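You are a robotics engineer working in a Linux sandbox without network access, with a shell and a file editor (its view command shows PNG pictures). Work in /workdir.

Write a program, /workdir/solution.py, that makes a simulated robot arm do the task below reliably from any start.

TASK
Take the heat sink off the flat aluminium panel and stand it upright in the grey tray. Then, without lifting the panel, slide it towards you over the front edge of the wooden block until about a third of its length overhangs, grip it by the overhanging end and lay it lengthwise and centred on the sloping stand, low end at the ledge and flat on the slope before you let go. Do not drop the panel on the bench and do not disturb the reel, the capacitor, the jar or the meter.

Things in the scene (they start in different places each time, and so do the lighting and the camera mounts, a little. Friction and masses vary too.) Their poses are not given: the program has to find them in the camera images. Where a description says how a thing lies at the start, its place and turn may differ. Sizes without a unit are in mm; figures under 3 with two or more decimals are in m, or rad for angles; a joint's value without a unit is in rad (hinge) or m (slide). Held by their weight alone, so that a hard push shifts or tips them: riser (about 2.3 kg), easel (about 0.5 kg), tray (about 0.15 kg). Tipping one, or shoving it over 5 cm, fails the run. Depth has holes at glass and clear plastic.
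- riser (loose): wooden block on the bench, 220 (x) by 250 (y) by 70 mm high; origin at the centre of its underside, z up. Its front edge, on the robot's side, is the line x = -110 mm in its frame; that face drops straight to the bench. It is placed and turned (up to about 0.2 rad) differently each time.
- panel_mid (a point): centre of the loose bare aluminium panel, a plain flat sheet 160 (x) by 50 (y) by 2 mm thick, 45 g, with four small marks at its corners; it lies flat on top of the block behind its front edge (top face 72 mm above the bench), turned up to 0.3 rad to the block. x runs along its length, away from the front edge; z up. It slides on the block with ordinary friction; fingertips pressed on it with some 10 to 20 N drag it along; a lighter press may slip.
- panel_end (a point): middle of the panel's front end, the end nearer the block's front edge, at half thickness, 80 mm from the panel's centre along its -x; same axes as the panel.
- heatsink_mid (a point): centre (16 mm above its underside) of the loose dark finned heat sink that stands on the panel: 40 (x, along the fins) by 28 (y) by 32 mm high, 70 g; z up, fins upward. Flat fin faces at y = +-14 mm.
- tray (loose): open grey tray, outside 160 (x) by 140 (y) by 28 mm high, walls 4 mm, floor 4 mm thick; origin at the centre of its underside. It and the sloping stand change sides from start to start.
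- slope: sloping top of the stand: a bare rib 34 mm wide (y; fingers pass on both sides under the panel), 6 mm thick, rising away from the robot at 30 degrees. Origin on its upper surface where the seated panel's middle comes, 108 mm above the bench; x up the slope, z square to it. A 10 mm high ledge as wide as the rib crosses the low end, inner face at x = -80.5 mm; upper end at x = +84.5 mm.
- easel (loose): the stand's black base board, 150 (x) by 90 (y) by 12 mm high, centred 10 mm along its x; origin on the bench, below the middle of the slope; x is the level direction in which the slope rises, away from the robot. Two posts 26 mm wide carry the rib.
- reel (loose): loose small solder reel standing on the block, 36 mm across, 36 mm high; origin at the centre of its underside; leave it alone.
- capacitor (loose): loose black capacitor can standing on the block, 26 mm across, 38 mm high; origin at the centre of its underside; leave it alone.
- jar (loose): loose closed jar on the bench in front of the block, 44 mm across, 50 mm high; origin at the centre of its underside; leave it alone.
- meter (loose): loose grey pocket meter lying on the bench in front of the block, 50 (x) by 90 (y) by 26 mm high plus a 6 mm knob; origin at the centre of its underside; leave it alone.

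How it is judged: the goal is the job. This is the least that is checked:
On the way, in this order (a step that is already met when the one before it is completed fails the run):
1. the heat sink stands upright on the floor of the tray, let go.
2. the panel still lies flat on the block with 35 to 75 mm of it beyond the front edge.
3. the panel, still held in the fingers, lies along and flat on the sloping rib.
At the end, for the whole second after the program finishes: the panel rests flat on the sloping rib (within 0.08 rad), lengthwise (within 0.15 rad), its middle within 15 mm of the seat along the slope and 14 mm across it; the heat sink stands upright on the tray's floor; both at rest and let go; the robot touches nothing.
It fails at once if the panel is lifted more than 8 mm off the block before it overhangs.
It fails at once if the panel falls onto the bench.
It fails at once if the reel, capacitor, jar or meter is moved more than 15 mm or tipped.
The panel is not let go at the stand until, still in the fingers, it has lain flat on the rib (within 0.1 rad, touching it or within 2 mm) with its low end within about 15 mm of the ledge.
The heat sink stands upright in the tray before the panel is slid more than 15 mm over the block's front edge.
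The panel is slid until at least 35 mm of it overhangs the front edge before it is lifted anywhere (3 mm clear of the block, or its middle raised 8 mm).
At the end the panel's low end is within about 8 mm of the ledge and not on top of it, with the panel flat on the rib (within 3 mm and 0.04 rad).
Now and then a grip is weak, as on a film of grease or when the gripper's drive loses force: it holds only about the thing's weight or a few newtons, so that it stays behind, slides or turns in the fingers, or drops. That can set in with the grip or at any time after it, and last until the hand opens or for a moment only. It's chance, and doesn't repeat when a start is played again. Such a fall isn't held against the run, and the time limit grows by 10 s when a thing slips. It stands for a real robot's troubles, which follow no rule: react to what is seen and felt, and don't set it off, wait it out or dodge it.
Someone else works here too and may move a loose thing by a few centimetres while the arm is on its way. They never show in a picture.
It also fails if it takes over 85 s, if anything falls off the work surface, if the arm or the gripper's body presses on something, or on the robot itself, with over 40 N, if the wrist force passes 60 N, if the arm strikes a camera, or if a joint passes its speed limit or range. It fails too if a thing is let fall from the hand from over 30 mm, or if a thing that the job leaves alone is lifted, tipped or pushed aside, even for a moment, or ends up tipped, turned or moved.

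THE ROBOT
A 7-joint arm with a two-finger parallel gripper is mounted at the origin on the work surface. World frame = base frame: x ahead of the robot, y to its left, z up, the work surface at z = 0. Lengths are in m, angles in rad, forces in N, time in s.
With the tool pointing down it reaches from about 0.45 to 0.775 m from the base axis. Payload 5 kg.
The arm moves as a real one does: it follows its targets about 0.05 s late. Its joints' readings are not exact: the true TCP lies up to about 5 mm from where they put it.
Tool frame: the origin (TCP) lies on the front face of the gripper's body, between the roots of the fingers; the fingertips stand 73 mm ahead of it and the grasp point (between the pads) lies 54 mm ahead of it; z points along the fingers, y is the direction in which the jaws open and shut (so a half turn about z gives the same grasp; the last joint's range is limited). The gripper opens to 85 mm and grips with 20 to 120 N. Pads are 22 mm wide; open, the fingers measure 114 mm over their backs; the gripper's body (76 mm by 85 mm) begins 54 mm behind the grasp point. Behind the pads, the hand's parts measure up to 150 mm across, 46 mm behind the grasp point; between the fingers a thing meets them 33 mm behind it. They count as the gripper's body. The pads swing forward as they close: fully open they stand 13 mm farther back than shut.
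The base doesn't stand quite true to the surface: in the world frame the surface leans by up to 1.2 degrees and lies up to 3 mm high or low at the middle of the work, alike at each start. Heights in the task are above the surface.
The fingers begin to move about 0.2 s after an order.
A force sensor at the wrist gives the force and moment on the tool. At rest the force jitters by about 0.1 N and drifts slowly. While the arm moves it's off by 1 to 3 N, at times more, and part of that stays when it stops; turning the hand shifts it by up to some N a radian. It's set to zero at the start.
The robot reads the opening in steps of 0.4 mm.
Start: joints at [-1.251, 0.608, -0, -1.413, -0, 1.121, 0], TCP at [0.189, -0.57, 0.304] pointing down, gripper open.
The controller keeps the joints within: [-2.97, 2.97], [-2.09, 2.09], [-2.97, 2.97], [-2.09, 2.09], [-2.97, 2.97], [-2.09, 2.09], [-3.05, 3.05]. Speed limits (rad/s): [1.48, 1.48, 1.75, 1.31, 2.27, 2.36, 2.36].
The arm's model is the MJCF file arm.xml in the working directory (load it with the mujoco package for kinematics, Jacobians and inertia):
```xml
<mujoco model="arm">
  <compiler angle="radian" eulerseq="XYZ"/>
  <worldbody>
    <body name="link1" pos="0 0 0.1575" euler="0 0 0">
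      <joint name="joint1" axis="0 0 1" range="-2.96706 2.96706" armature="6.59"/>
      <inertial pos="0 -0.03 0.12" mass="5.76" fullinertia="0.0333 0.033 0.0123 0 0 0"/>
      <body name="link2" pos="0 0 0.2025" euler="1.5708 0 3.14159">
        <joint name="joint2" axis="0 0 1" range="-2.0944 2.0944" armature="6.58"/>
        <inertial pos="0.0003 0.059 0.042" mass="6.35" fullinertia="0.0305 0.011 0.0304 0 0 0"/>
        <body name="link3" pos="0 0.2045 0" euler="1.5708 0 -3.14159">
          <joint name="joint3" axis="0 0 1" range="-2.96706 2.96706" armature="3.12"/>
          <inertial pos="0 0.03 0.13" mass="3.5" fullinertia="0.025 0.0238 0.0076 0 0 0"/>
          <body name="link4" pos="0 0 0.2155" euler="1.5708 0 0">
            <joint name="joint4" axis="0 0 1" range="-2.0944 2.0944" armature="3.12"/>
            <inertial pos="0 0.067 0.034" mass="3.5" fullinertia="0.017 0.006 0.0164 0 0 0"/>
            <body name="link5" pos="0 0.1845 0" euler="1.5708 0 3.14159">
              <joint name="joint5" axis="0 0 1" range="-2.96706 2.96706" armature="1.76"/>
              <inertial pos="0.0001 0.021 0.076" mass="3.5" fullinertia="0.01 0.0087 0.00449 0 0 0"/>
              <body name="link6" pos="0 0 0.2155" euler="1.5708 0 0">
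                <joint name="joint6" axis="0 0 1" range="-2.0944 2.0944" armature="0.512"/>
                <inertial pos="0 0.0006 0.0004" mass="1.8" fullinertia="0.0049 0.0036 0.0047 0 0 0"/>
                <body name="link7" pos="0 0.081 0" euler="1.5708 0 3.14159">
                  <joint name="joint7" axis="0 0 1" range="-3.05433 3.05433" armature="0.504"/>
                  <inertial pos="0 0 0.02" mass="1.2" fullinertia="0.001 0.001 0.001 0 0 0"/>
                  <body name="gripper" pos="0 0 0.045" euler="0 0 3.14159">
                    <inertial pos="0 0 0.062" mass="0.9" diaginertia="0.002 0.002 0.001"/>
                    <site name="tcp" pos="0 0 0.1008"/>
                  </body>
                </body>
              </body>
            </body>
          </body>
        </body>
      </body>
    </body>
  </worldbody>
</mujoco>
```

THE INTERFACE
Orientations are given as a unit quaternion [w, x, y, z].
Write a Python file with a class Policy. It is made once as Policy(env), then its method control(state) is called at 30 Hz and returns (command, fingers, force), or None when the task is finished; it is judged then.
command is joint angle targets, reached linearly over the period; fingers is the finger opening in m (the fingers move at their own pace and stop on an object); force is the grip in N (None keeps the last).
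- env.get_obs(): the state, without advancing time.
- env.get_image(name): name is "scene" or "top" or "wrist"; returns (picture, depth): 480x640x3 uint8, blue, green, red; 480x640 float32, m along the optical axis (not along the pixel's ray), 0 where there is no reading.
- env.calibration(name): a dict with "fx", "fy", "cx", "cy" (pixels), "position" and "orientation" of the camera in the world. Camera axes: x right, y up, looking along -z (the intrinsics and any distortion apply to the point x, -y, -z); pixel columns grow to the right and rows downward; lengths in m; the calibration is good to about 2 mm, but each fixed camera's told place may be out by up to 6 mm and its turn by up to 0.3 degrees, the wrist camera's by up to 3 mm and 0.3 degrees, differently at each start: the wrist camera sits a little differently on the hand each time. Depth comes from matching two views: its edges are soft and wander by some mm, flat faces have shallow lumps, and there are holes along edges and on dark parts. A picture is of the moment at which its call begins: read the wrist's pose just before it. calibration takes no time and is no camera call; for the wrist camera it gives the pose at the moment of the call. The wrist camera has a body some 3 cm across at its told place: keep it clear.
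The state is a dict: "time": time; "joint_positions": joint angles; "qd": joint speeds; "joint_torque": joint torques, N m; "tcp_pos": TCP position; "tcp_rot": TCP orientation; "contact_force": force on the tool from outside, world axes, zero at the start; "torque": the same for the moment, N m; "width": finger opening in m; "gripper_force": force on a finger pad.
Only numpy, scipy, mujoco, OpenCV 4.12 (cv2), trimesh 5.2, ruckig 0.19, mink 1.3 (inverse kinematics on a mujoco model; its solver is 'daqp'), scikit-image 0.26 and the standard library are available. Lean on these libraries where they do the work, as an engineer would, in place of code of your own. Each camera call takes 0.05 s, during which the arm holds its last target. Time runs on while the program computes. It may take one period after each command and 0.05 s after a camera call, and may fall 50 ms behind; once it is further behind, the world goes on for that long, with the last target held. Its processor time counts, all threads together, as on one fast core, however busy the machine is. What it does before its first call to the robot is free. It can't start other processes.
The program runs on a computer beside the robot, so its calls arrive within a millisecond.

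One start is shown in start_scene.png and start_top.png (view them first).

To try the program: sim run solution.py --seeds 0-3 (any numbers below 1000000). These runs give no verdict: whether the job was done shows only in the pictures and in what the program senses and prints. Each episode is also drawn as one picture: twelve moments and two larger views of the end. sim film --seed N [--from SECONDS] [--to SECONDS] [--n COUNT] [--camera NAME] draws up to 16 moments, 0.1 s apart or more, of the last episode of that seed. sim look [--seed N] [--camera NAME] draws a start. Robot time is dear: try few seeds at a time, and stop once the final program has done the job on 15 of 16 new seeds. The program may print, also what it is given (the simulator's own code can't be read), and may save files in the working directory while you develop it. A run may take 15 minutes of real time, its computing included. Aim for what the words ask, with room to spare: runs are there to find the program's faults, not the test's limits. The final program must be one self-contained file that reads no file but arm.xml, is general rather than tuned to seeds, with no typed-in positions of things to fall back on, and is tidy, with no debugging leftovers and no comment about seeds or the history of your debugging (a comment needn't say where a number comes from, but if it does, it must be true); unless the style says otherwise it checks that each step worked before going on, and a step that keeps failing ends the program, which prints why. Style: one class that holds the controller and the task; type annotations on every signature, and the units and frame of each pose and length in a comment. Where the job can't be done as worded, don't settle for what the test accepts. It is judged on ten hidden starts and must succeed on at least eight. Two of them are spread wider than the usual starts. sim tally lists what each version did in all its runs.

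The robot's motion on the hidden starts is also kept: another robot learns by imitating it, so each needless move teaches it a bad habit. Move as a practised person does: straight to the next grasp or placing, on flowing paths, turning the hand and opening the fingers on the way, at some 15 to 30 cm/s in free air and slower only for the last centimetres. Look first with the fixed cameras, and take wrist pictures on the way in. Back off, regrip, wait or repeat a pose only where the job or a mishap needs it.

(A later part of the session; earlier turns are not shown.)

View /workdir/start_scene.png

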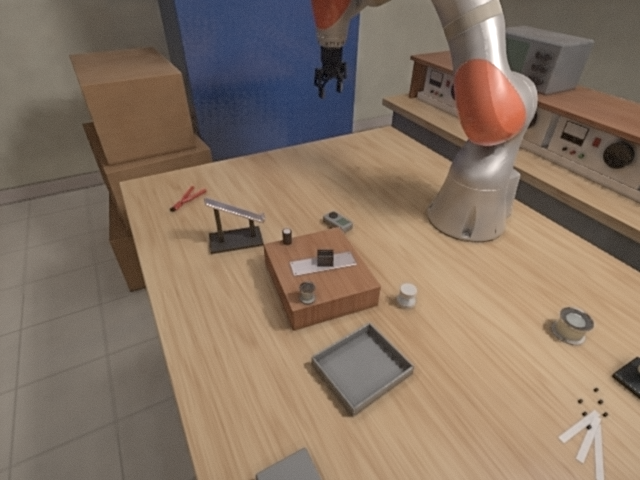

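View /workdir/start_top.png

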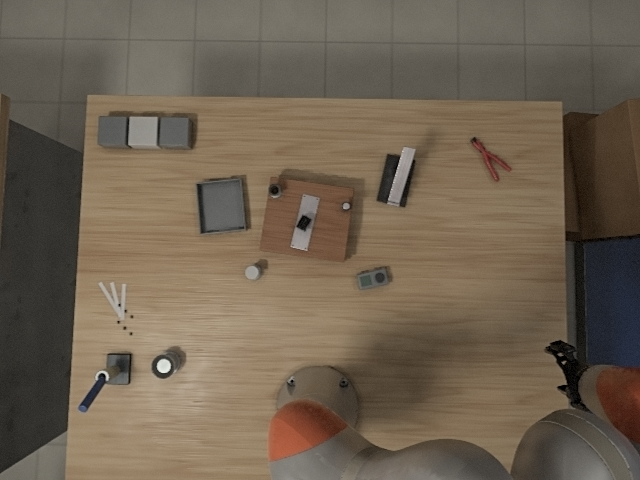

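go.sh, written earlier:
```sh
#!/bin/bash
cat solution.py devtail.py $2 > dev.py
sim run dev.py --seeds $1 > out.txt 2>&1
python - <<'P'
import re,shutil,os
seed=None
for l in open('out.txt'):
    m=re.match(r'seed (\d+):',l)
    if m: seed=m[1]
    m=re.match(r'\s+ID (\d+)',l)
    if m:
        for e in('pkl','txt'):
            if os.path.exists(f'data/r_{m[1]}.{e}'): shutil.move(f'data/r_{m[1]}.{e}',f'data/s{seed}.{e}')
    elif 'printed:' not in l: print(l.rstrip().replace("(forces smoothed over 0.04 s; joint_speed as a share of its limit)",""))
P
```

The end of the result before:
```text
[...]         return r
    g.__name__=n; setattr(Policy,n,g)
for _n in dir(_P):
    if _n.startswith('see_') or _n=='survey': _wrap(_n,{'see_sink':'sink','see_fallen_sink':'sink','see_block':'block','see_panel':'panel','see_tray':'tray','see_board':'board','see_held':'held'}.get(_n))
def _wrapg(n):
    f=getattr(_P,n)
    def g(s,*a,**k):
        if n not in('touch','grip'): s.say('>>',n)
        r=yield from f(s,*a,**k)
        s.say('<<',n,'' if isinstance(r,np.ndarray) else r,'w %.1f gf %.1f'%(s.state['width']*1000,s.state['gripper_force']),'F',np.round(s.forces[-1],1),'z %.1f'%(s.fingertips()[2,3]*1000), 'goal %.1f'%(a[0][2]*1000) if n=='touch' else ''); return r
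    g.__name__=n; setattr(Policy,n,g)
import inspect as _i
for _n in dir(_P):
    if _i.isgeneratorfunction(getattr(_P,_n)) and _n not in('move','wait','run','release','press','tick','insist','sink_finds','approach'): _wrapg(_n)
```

```bash
cd /workdir && sed -n 755,820p solution.py; sed -n 300,331p solution.py
```

```text

    def run(self) -> Steps:
        """The whole job."""
        self.survey()
        self.halt(hand_of(self.fingertips()))
        yield from self.insist(self.move_sink, self.recover_sink)
        yield from self.insist(self.move_panel, self.recover_panel)

    def insist(self, step: Callable[[], Steps], recover: Callable[[], Steps]) -> Steps:
        """Do a step; when it fails, recover and try again, a few times."""
        for attempt in range(TRIES):
            try:
                if attempt:
                    yield from recover()
                yield from step()
                return
            except RuntimeError as reason:
                print(f"At {self.state['time']:.1f} s: {reason}")
                yield from self.brake()
        raise RuntimeError(f"{step.__name__} failed {TRIES} times")

    def approach(self, goal: Callable[[], Array], see: Callable[[Shot], bool], name: str,
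                 high: Array, low: float, tolerance: float = 0.006) -> Steps:
        """Close in on the hand pose that goal gives, looking on the way in case the thing has moved.

        The first look is from an offset high (m, bench frame), the second from low (m) above.
        The hand backs off if that one moves the goal by more than tolerance (m).
        """
        for _ in range(TRIES):
            yield from self.move(goal() + [*high, 0, 0], FAST, 0.2 * high[2])
            expected = goal()
            if not see(self.snap()):
                raise RuntimeError(f"the {name} is not in sight")
            if np.linalg.norm((goal() - expected)[:2]) > 0.045:
                continue
            yield from self.move(raised(goal(), low), NEAR, 0.012)
            expected = goal()
            see(self.snap())
            if np.linalg.norm((goal() - expected)[:2]) < tolerance:
                return
        raise RuntimeError(f"the {name} keeps moving")

    def open_hand(self, opening: float) -> Steps:
        """Open the fingers that have lost their load to opening (m), while the load comes to rest."""
        self.opening, self.load = opening, None
        yield from self.wait(0.6)

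    def rise_to_look(self) -> Steps:
        """Rise to where the wrist camera sees widely; each further call looks from higher and farther out."""
        hand = self.hand()
        yield from self.move(np.array([*hand[:2], max(hand[2], CLEAR), *hand[3:]]), FAST, 0.02)
        radius = np.linalg.norm(hand[:2])
        place = hand[:2] * np.clip(radius + 0.04, 0.52, 0.72) / radius
        height = 0.2 if hand[2] < 0.19 else min(hand[2] + 0.06, 0.32)
        yield from self.move(np.array([*place, height, hand[3], 0]), FAST)

    def move_sink(self) -> Steps:
        """Bring the heat sink from wherever it is to stand upright in the tray."""
        if self.load is None and not (self.sink_in_tray() and self.sink_box == SINK):
            yield from self.take_sink()
        if self.load is not None:
            yield from self.carry_sink()
        for _ in range(TRIES):
            if self.sink_box == SINK:
                return
            yield from self.turn_sink()

    Fits the outline of the part that is higher than cut (m); a high cut parts it from neighbours.
    """
    shot = {**shot, "camera": np.linalg.inv(base) @ shot["camera"]}  # all below is in the base's frame
    lens, camera, depth = shot["lens"], shot["camera"], shot["depth"]
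    slant = camera[2, :3] @ np.linalg.inv(lens)
    height = camera[2, 3] + depth * (slant[0] * np.arange(640) + slant[1] * np.arange(480)[:, None] + slant[2])
    height[depth == 0] = np.nan
    scale = (camera[2, 3] - box[2] / 2) / lens[0, 0]  # m per pixel
    hidden = grown(height > box[2] + 0.012, 6)
    hidden[[0, -1]] = hidden[:, [0, -1]] = True
    dark = cv2.cvtColor(shot["image"], cv2.COLOR_BGR2GRAY) < 0.55 * shot["light"]
    mask = (height > cut) & (dark | (height > 0.7 * box[2])) & ~hidden
    mask = ~grown(~grown(mask, 0.003 / scale), 0.003 / scale)  # fills the slots between the fins
    hidden = grown(hidden, 2)
    angles = np.linspace(0, 2 * np.pi, 32, endpoint=False)
    directions = np.array([np.cos(angles), np.sin(angles)])
    corners = np.array([(x, y, z) for x in (-0.5, 0.5) for y in (-0.5, 0.5) for z in (cut / box[2], 1)]) * box

    def gaps(place: Array, outline: Array, free: Array) -> Array:
        """How far (m) the box at (x, y, yaw) sticks out of an outline in each free direction."""
        cos, sin = np.cos(place[2]), np.sin(place[2])
        points = corners @ [[cos, sin, 0], [-sin, cos, 0], [0, 0, 1]] + [place[0], place[1], 0]
        return ((project(shot, points) @ free).max(axis=0) - (outline @ free).max(axis=0) - 0.5) * scale

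    best, best_misfit = None, 0.0025  # m
    for contour in cv2.findContours(mask.astype(np.uint8), cv2.RETR_LIST, cv2.CHAIN_APPROX_SIMPLE)[0]:
        outline = cv2.convexHull(contour)[:, 0]
        extremes = outline[np.argmax(outline @ directions, axis=0)]
        free = directions[:, ~hidden[extremes[:, 1], extremes[:, 0]]]
        if not 0.5 < cv2.contourArea(outline) * scale**2 / (box[0] * box[1]) < 3 or free.shape[1] < 20:
            continue
```

```bash
cd /workdir && sim run solution.py --seeds 100-103 2>&1 | cut -c1-400; ls pics | tail -20
```

```text
seed 100: ran (21.93 s, 0.12 s of it while the program computed)
  peaks (forces smoothed over 0.04 s; joint_speed as a share of its limit): {'wrist_N': 19.26, 'joint_speed': 0.44}
seed 101: ran (23.12 s, 0.12 s of it while the program computed)
  peaks (forces smoothed over 0.04 s; joint_speed as a share of its limit): {'wrist_N': 15.8, 'joint_speed': 0.38}
seed 102: ran (21.69 s, 0.11 s of it while the program computed)
  peaks (forces smoothed over 0.04 s; joint_speed as a share of its limit): {'wrist_N': 18.33, 'joint_speed': 0.44}; upsets: ['tray was moved 26 mm at 5.8 s']
seed 103: ran (23.62 s, 0.1 s of it while the program computed)
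  peaks (forces smoothed over 0.04 s; joint_speed as a share of its limit): {'wrist_N': 15.83, 'joint_speed': 0.45}; upsets: ['tray was moved 18 mm at 6.7 s']
seed 100 drawn, picture: /workdir/pics/film_59_100.png
seed 101 drawn, picture: /workdir/pics/film_59_101.png
seed 102 drawn, picture: /workdir/pics/film_59_102.png
seed 103 drawn, picture: /workdir/pics/film_59_103.png
4 run
film_45_4.png
film_45_5.png
film_45_6.png
film_45_7.png
film_51_10.png
film_51_11.png
film_51_6.png
film_51_7.png
film_51_8.png
film_51_9.png
film_55_10.png
film_55_11.png
film_55_7.png
film_55_8.png
film_59_100.png
film_59_101.png
film_59_102.png
film_59_103.png
part_0_4.png
part_1_8.png
```

View /workdir/pics/film_59_100.png

View /workdir/pics/film_59_103.png

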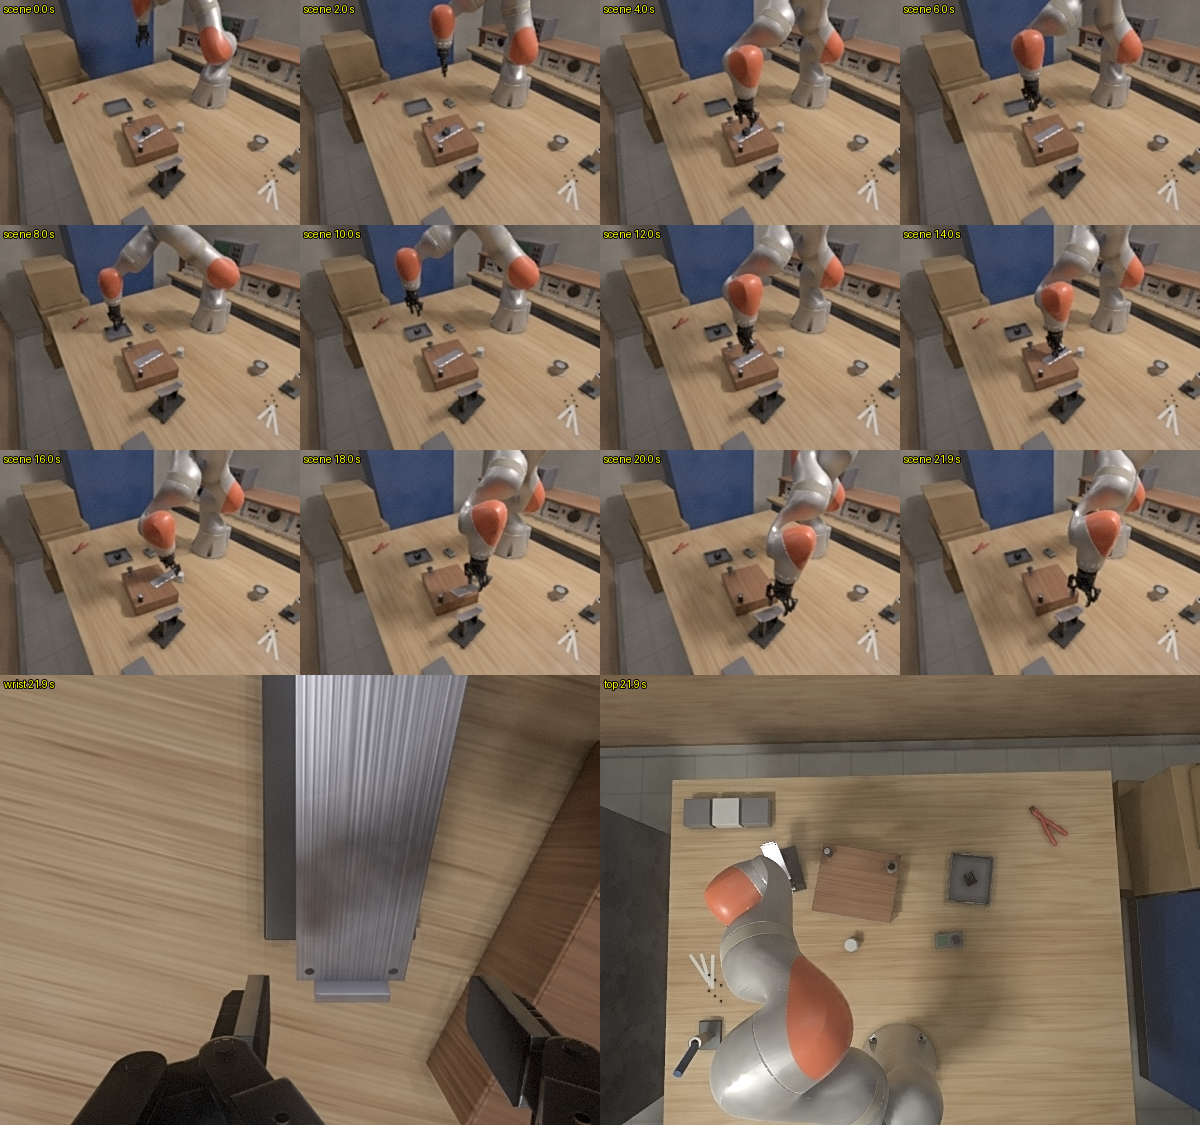

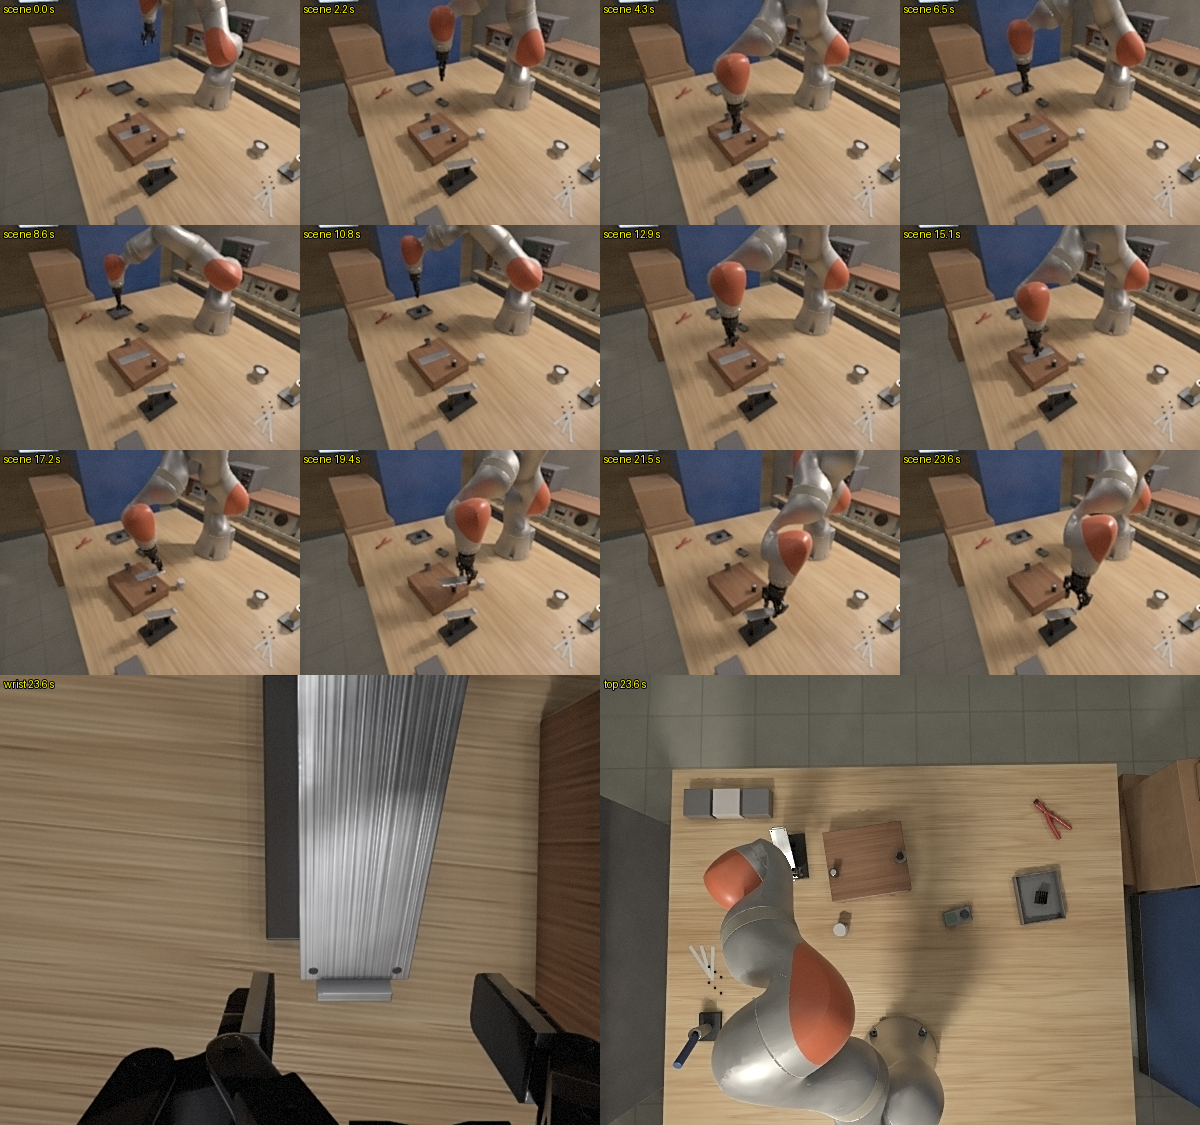

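```bash
cd /workdir && sim run solution.py --seeds 104-109 2>&1 | cut -c1-400
```

```text
seed 104: ran (21.07 s, 0.12 s of it while the program computed)
  peaks (forces smoothed over 0.04 s; joint_speed as a share of its limit): {'wrist_N': 21.35, 'joint_speed': 0.45}
seed 105: ran (21.71 s, 0.11 s of it while the program computed)
  peaks (forces smoothed over 0.04 s; joint_speed as a share of its limit): {'wrist_N': 16.93, 'joint_speed': 0.42}; upsets: ['tray was moved 29 mm at 5.9 s']
  printed:
    At 17.7 s: the stand is not in sight
seed 106: ran (25.62 s, 0.11 s of it while the program computed)
  peaks (forces smoothed over 0.04 s; joint_speed as a share of its limit): {'wrist_N': 15.71, 'joint_speed': 0.49}
  printed:
    At 16.4 s: the panel turns in the fingers
seed 107: ran (21.26 s, 0.11 s of it while the program computed)
  peaks (forces smoothed over 0.04 s; joint_speed as a share of its limit): {'wrist_N': 20.98, 'joint_speed': 0.46}
seed 108: ran (20.44 s, 0.09 s of it while the program computed)
  peaks (forces smoothed over 0.04 s; joint_speed as a share of its limit): {'wrist_N': 18.19, 'joint_speed': 0.45}; upsets: ['tray was moved 27 mm at 5.1 s']
seed 109: ran (22.12 s, 0.07 s of it while the program computed)
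  peaks (forces smoothed over 0.04 s; joint_speed as a share of its limit): {'wrist_N': 21.65, 'joint_speed': 0.49}
seed 104 drawn, picture: /workdir/pics/film_65_104.png
seed 105 drawn, picture: /workdir/pics/film_65_105.png
seed 106 drawn, picture: /workdir/pics/film_65_106.png
seed 107 drawn, picture: /workdir/pics/film_65_107.png
seed 108 drawn, picture: /workdir/pics/film_65_108.png
seed 109 drawn, picture: /workdir/pics/film_65_109.png
6 run
```

View /workdir/pics/film_65_105.png

View /workdir/pics/film_65_106.png

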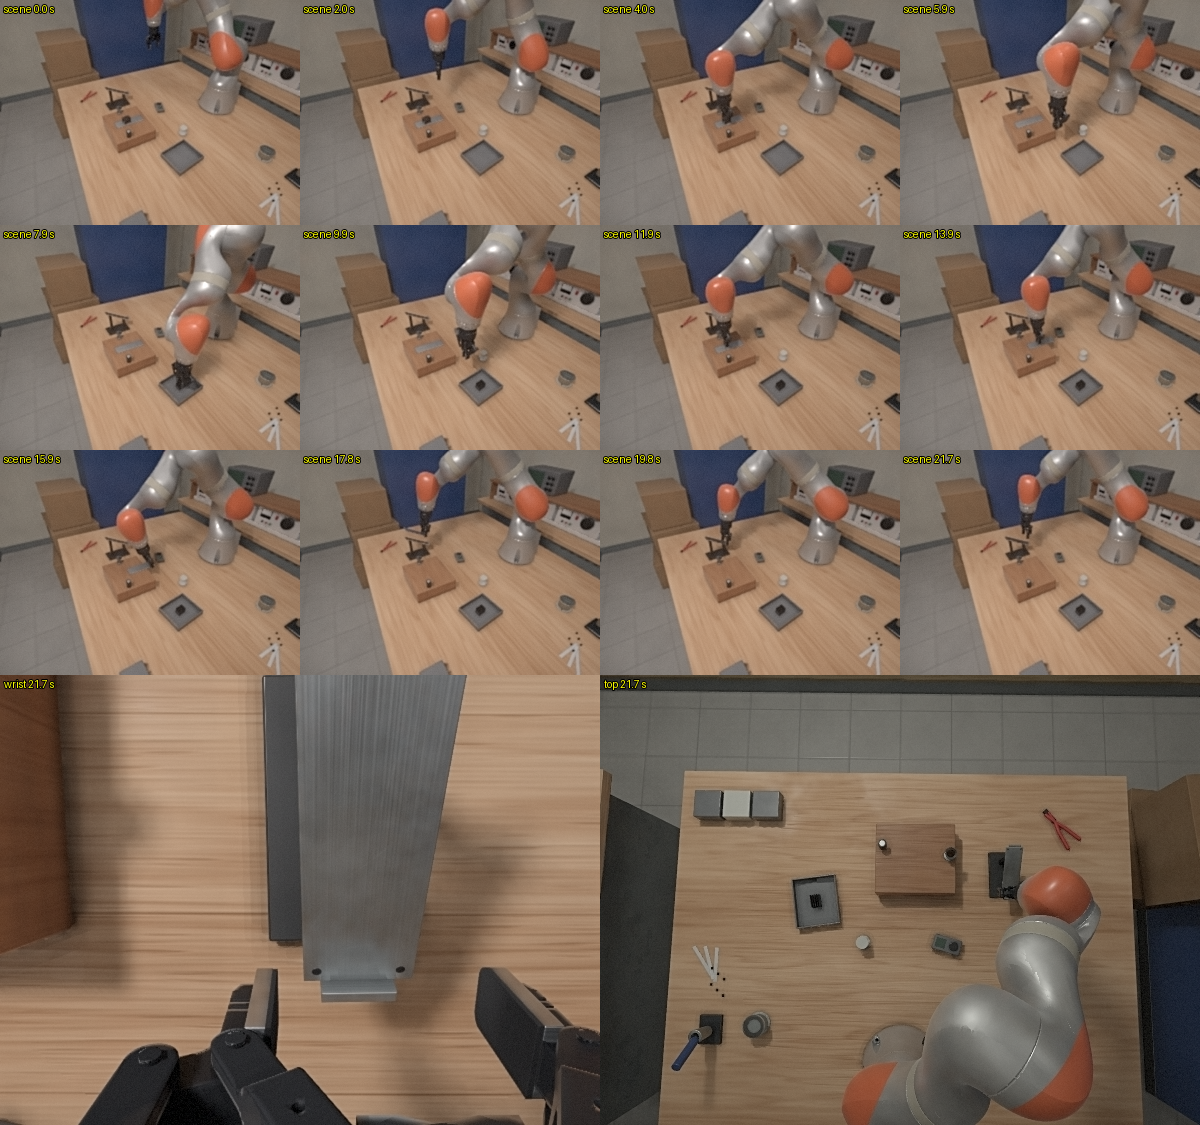

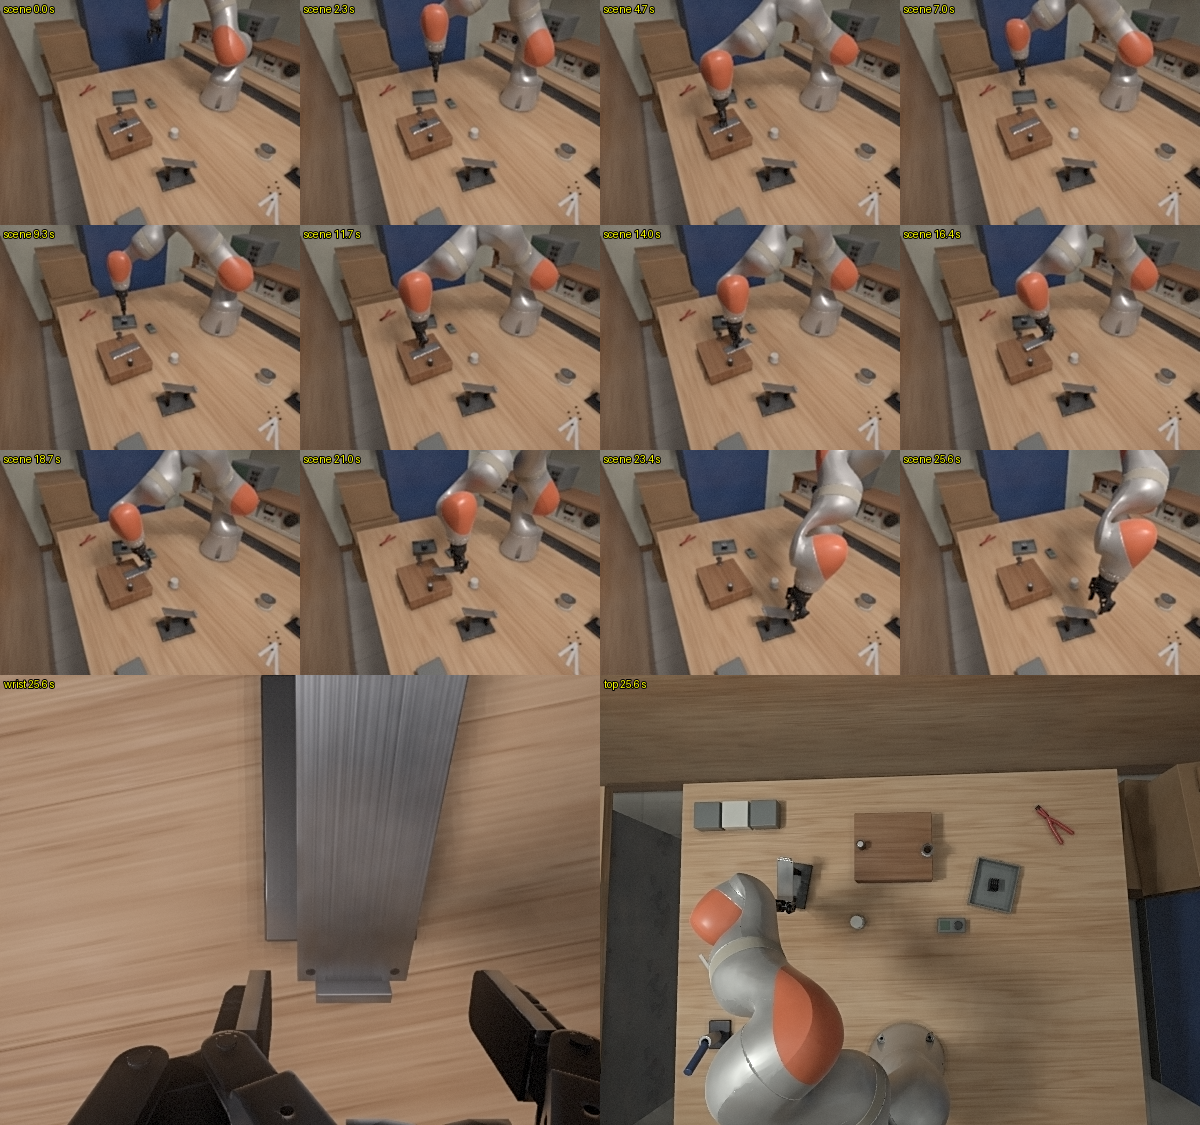

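```bash
cd /workdir && ./go.sh 105 && tail -22 data/s105.txt; cat shots.py off.py
```

```text
seed 105: ran (21.69 s, 0.09 s of it while the program computed)
  peaks : {'wrist_N': 18.51, 'joint_speed': 0.42}; upsets: ['tray was moved 29 mm at 5.9 s']
    At 17.6 s: the stand is not in sight
seed 105 drawn, picture: /workdir/pics/film_66_105.png
1 run
16.18 >> lay_panel
17.06 #12 see_held 0.0063 (56.4 -1.1 33.5 y0.022 p0.347) d[ 0.  -0.1 -0. ] sc 0.62 seen [ 43. 163.] 7ms  vs seat (7.9 133.0 46.7 y-0.008 p-0.198)
17.64 #13 see_held 0.0059 (56.4 -1.0 33.5 y0.029 p0.348) d[-0.   0.1  0. ] sc 0.62 seen [ 45. 159.] 11ms  vs seat (24.0 1.5 51.6 y0.006 p-0.036)
17.64 #13 see_board False (608.3 -314.1 12.0 y0.026 p0.000) d[0. 0. 0.] sc 0.11 seen [  4. 146.] 16ms  
17.64 >> brake
17.93 << brake None w 48.5 gf 31.0 F [-0.6 -0.7 -1. ] z 127.6 
17.93 >> recover_panel
17.93 #14 see_held 0.0063 (56.4 -1.0 33.5 y0.027 p0.347) d[-0.   0.1  0. ] sc 0.61 seen [ 45. 158.] 7ms  vs seat (28.9 -11.8 52.0 y0.006 p-0.000)
17.93 #15 see_board True (605.5 -321.9 7.6 y0.044 p-0.001) d[-2.8 -7.8 -4.4] sc 0.25 seen [ 35. 146.] 16ms  
17.93 << recover_panel None w 48.5 gf 31.0 F [-0.6 -0.7 -1. ] z 127.6 
17.93 >> move_panel
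17.93 >> lay_panel
17.93 #16 see_held 0.0058 (56.4 -0.9 33.5 y0.029 p0.348) d[ 0.   0.1 -0. ] sc 0.62 seen [ 45. 152.] 11ms  vs seat (33.5 -3.6 54.4 y-0.007 p0.002)
17.93 #16 see_board True (605.7 -321.9 7.6 y0.044 p-0.002) d[ 0.2  0.  -0. ] sc 0.26 seen [ 28. 146.] 11ms  
18.48 #17 see_held 0.0053 (56.4 -1.0 33.5 y0.030 p0.348) d[-0.  -0.1  0. ] sc 0.62 seen [ 45. 153.] 11ms  vs seat (20.2 -1.5 33.7 y0.001 p0.001)
18.48 #17 see_board True (605.5 -322.0 7.6 y0.043 p-0.002) d[-0.1 -0.   0. ] sc 0.23 seen [ 22. 146.] 11ms  
19.32 << touch True w 48.5 gf 32.0 F [-6.1  0.4 12.8] z 63.7 goal 63.9
19.32 #18 see_held 0.0038 (56.3 -1.0 33.8 y0.032 p0.350) d[-0.1  0.   0.3] sc 0.64 seen [  0. 157.] 11ms  vs seat (-0.1 0.3 0.2 y0.005 p0.001)
20.34 #19 see_board True (605.8 -322.0 7.6 y0.041 p-0.002) d[ 0.2 -0.  -0. ] sc 0.23 seen [ 15. 146.] 11ms  
20.34 #19 see_panel True (594.7 -322.2 105.1 y0.041 p0.523) d[-2.   0.  -1.6] sc 0.76 seen [  0. 223.] 7ms OH 11.9 vs seat (-2.8 0.5 -0.1 y0.003 p0.001)
20.34 << lay_panel None w 67.1 gf 0.0 F [-1.1 -0.5  0.3] z 112.9 
20.34 << move_panel None w 67.1 gf 0.0 F [-1.1 -0.5  0.3] z 112.9 
import pickle,sys,cv2,numpy as np
t=[]
for a in sys.argv[1:]:
    s,ks=a.split(':');d=pickle.load(open(f'data/s{s}.pkl','rb'))
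    for k in ks.split(','):
        sh=d['shots'][int(k.rstrip('d'))];im=sh['image'].copy()
        if k.endswith('d'):
            v,u=np.mgrid[:480,:640];z=(np.stack([u,v,u*0+1],-1)@np.linalg.inv(sh['lens']).T*sh['depth'][...,None])@sh['camera'][2,:3]+sh['camera'][2,3]
            im=cv2.applyColorMap(np.clip((z+.02)/.19*255,0,255).astype('u1'),cv2.COLORMAP_TURBO);im[sh['depth']==0]=0
        cv2.putText(im,f'{s}:{k} t={sh["t"]:.1f}',(5,20),0,.6,(0,255,255),2);t.append(im)
while len(t)%3:t.append(t[0]*0)
cv2.imwrite('a.png',np.vstack([np.hstack(t[i:i+3]) for i in range(0,len(t),3)]))
import pickle,sys
exec(open('solution.py').read()+open('devtail.py').read())
def load(seed,k):
    d=pickle.load(open(f'data/s{seed}.pkl','rb'));sh=d['shots'][k]
    p=Policy.__new__(Policy);p.__dict__.update(sh['mem']);p.txt=[];p.shots=[0]*(k+1);p.state={'time':sh['t']};p.fingertips=lambda:sh['tips'];p.bench=d["bench"];p.held_pitch=.35;p.sink_box=SINK;p.base_ahead=False;p.hand=lambda:hand_of(sh["tips"]);p.sink_grasp=pose((0,0,.01))
    return p,sh
```

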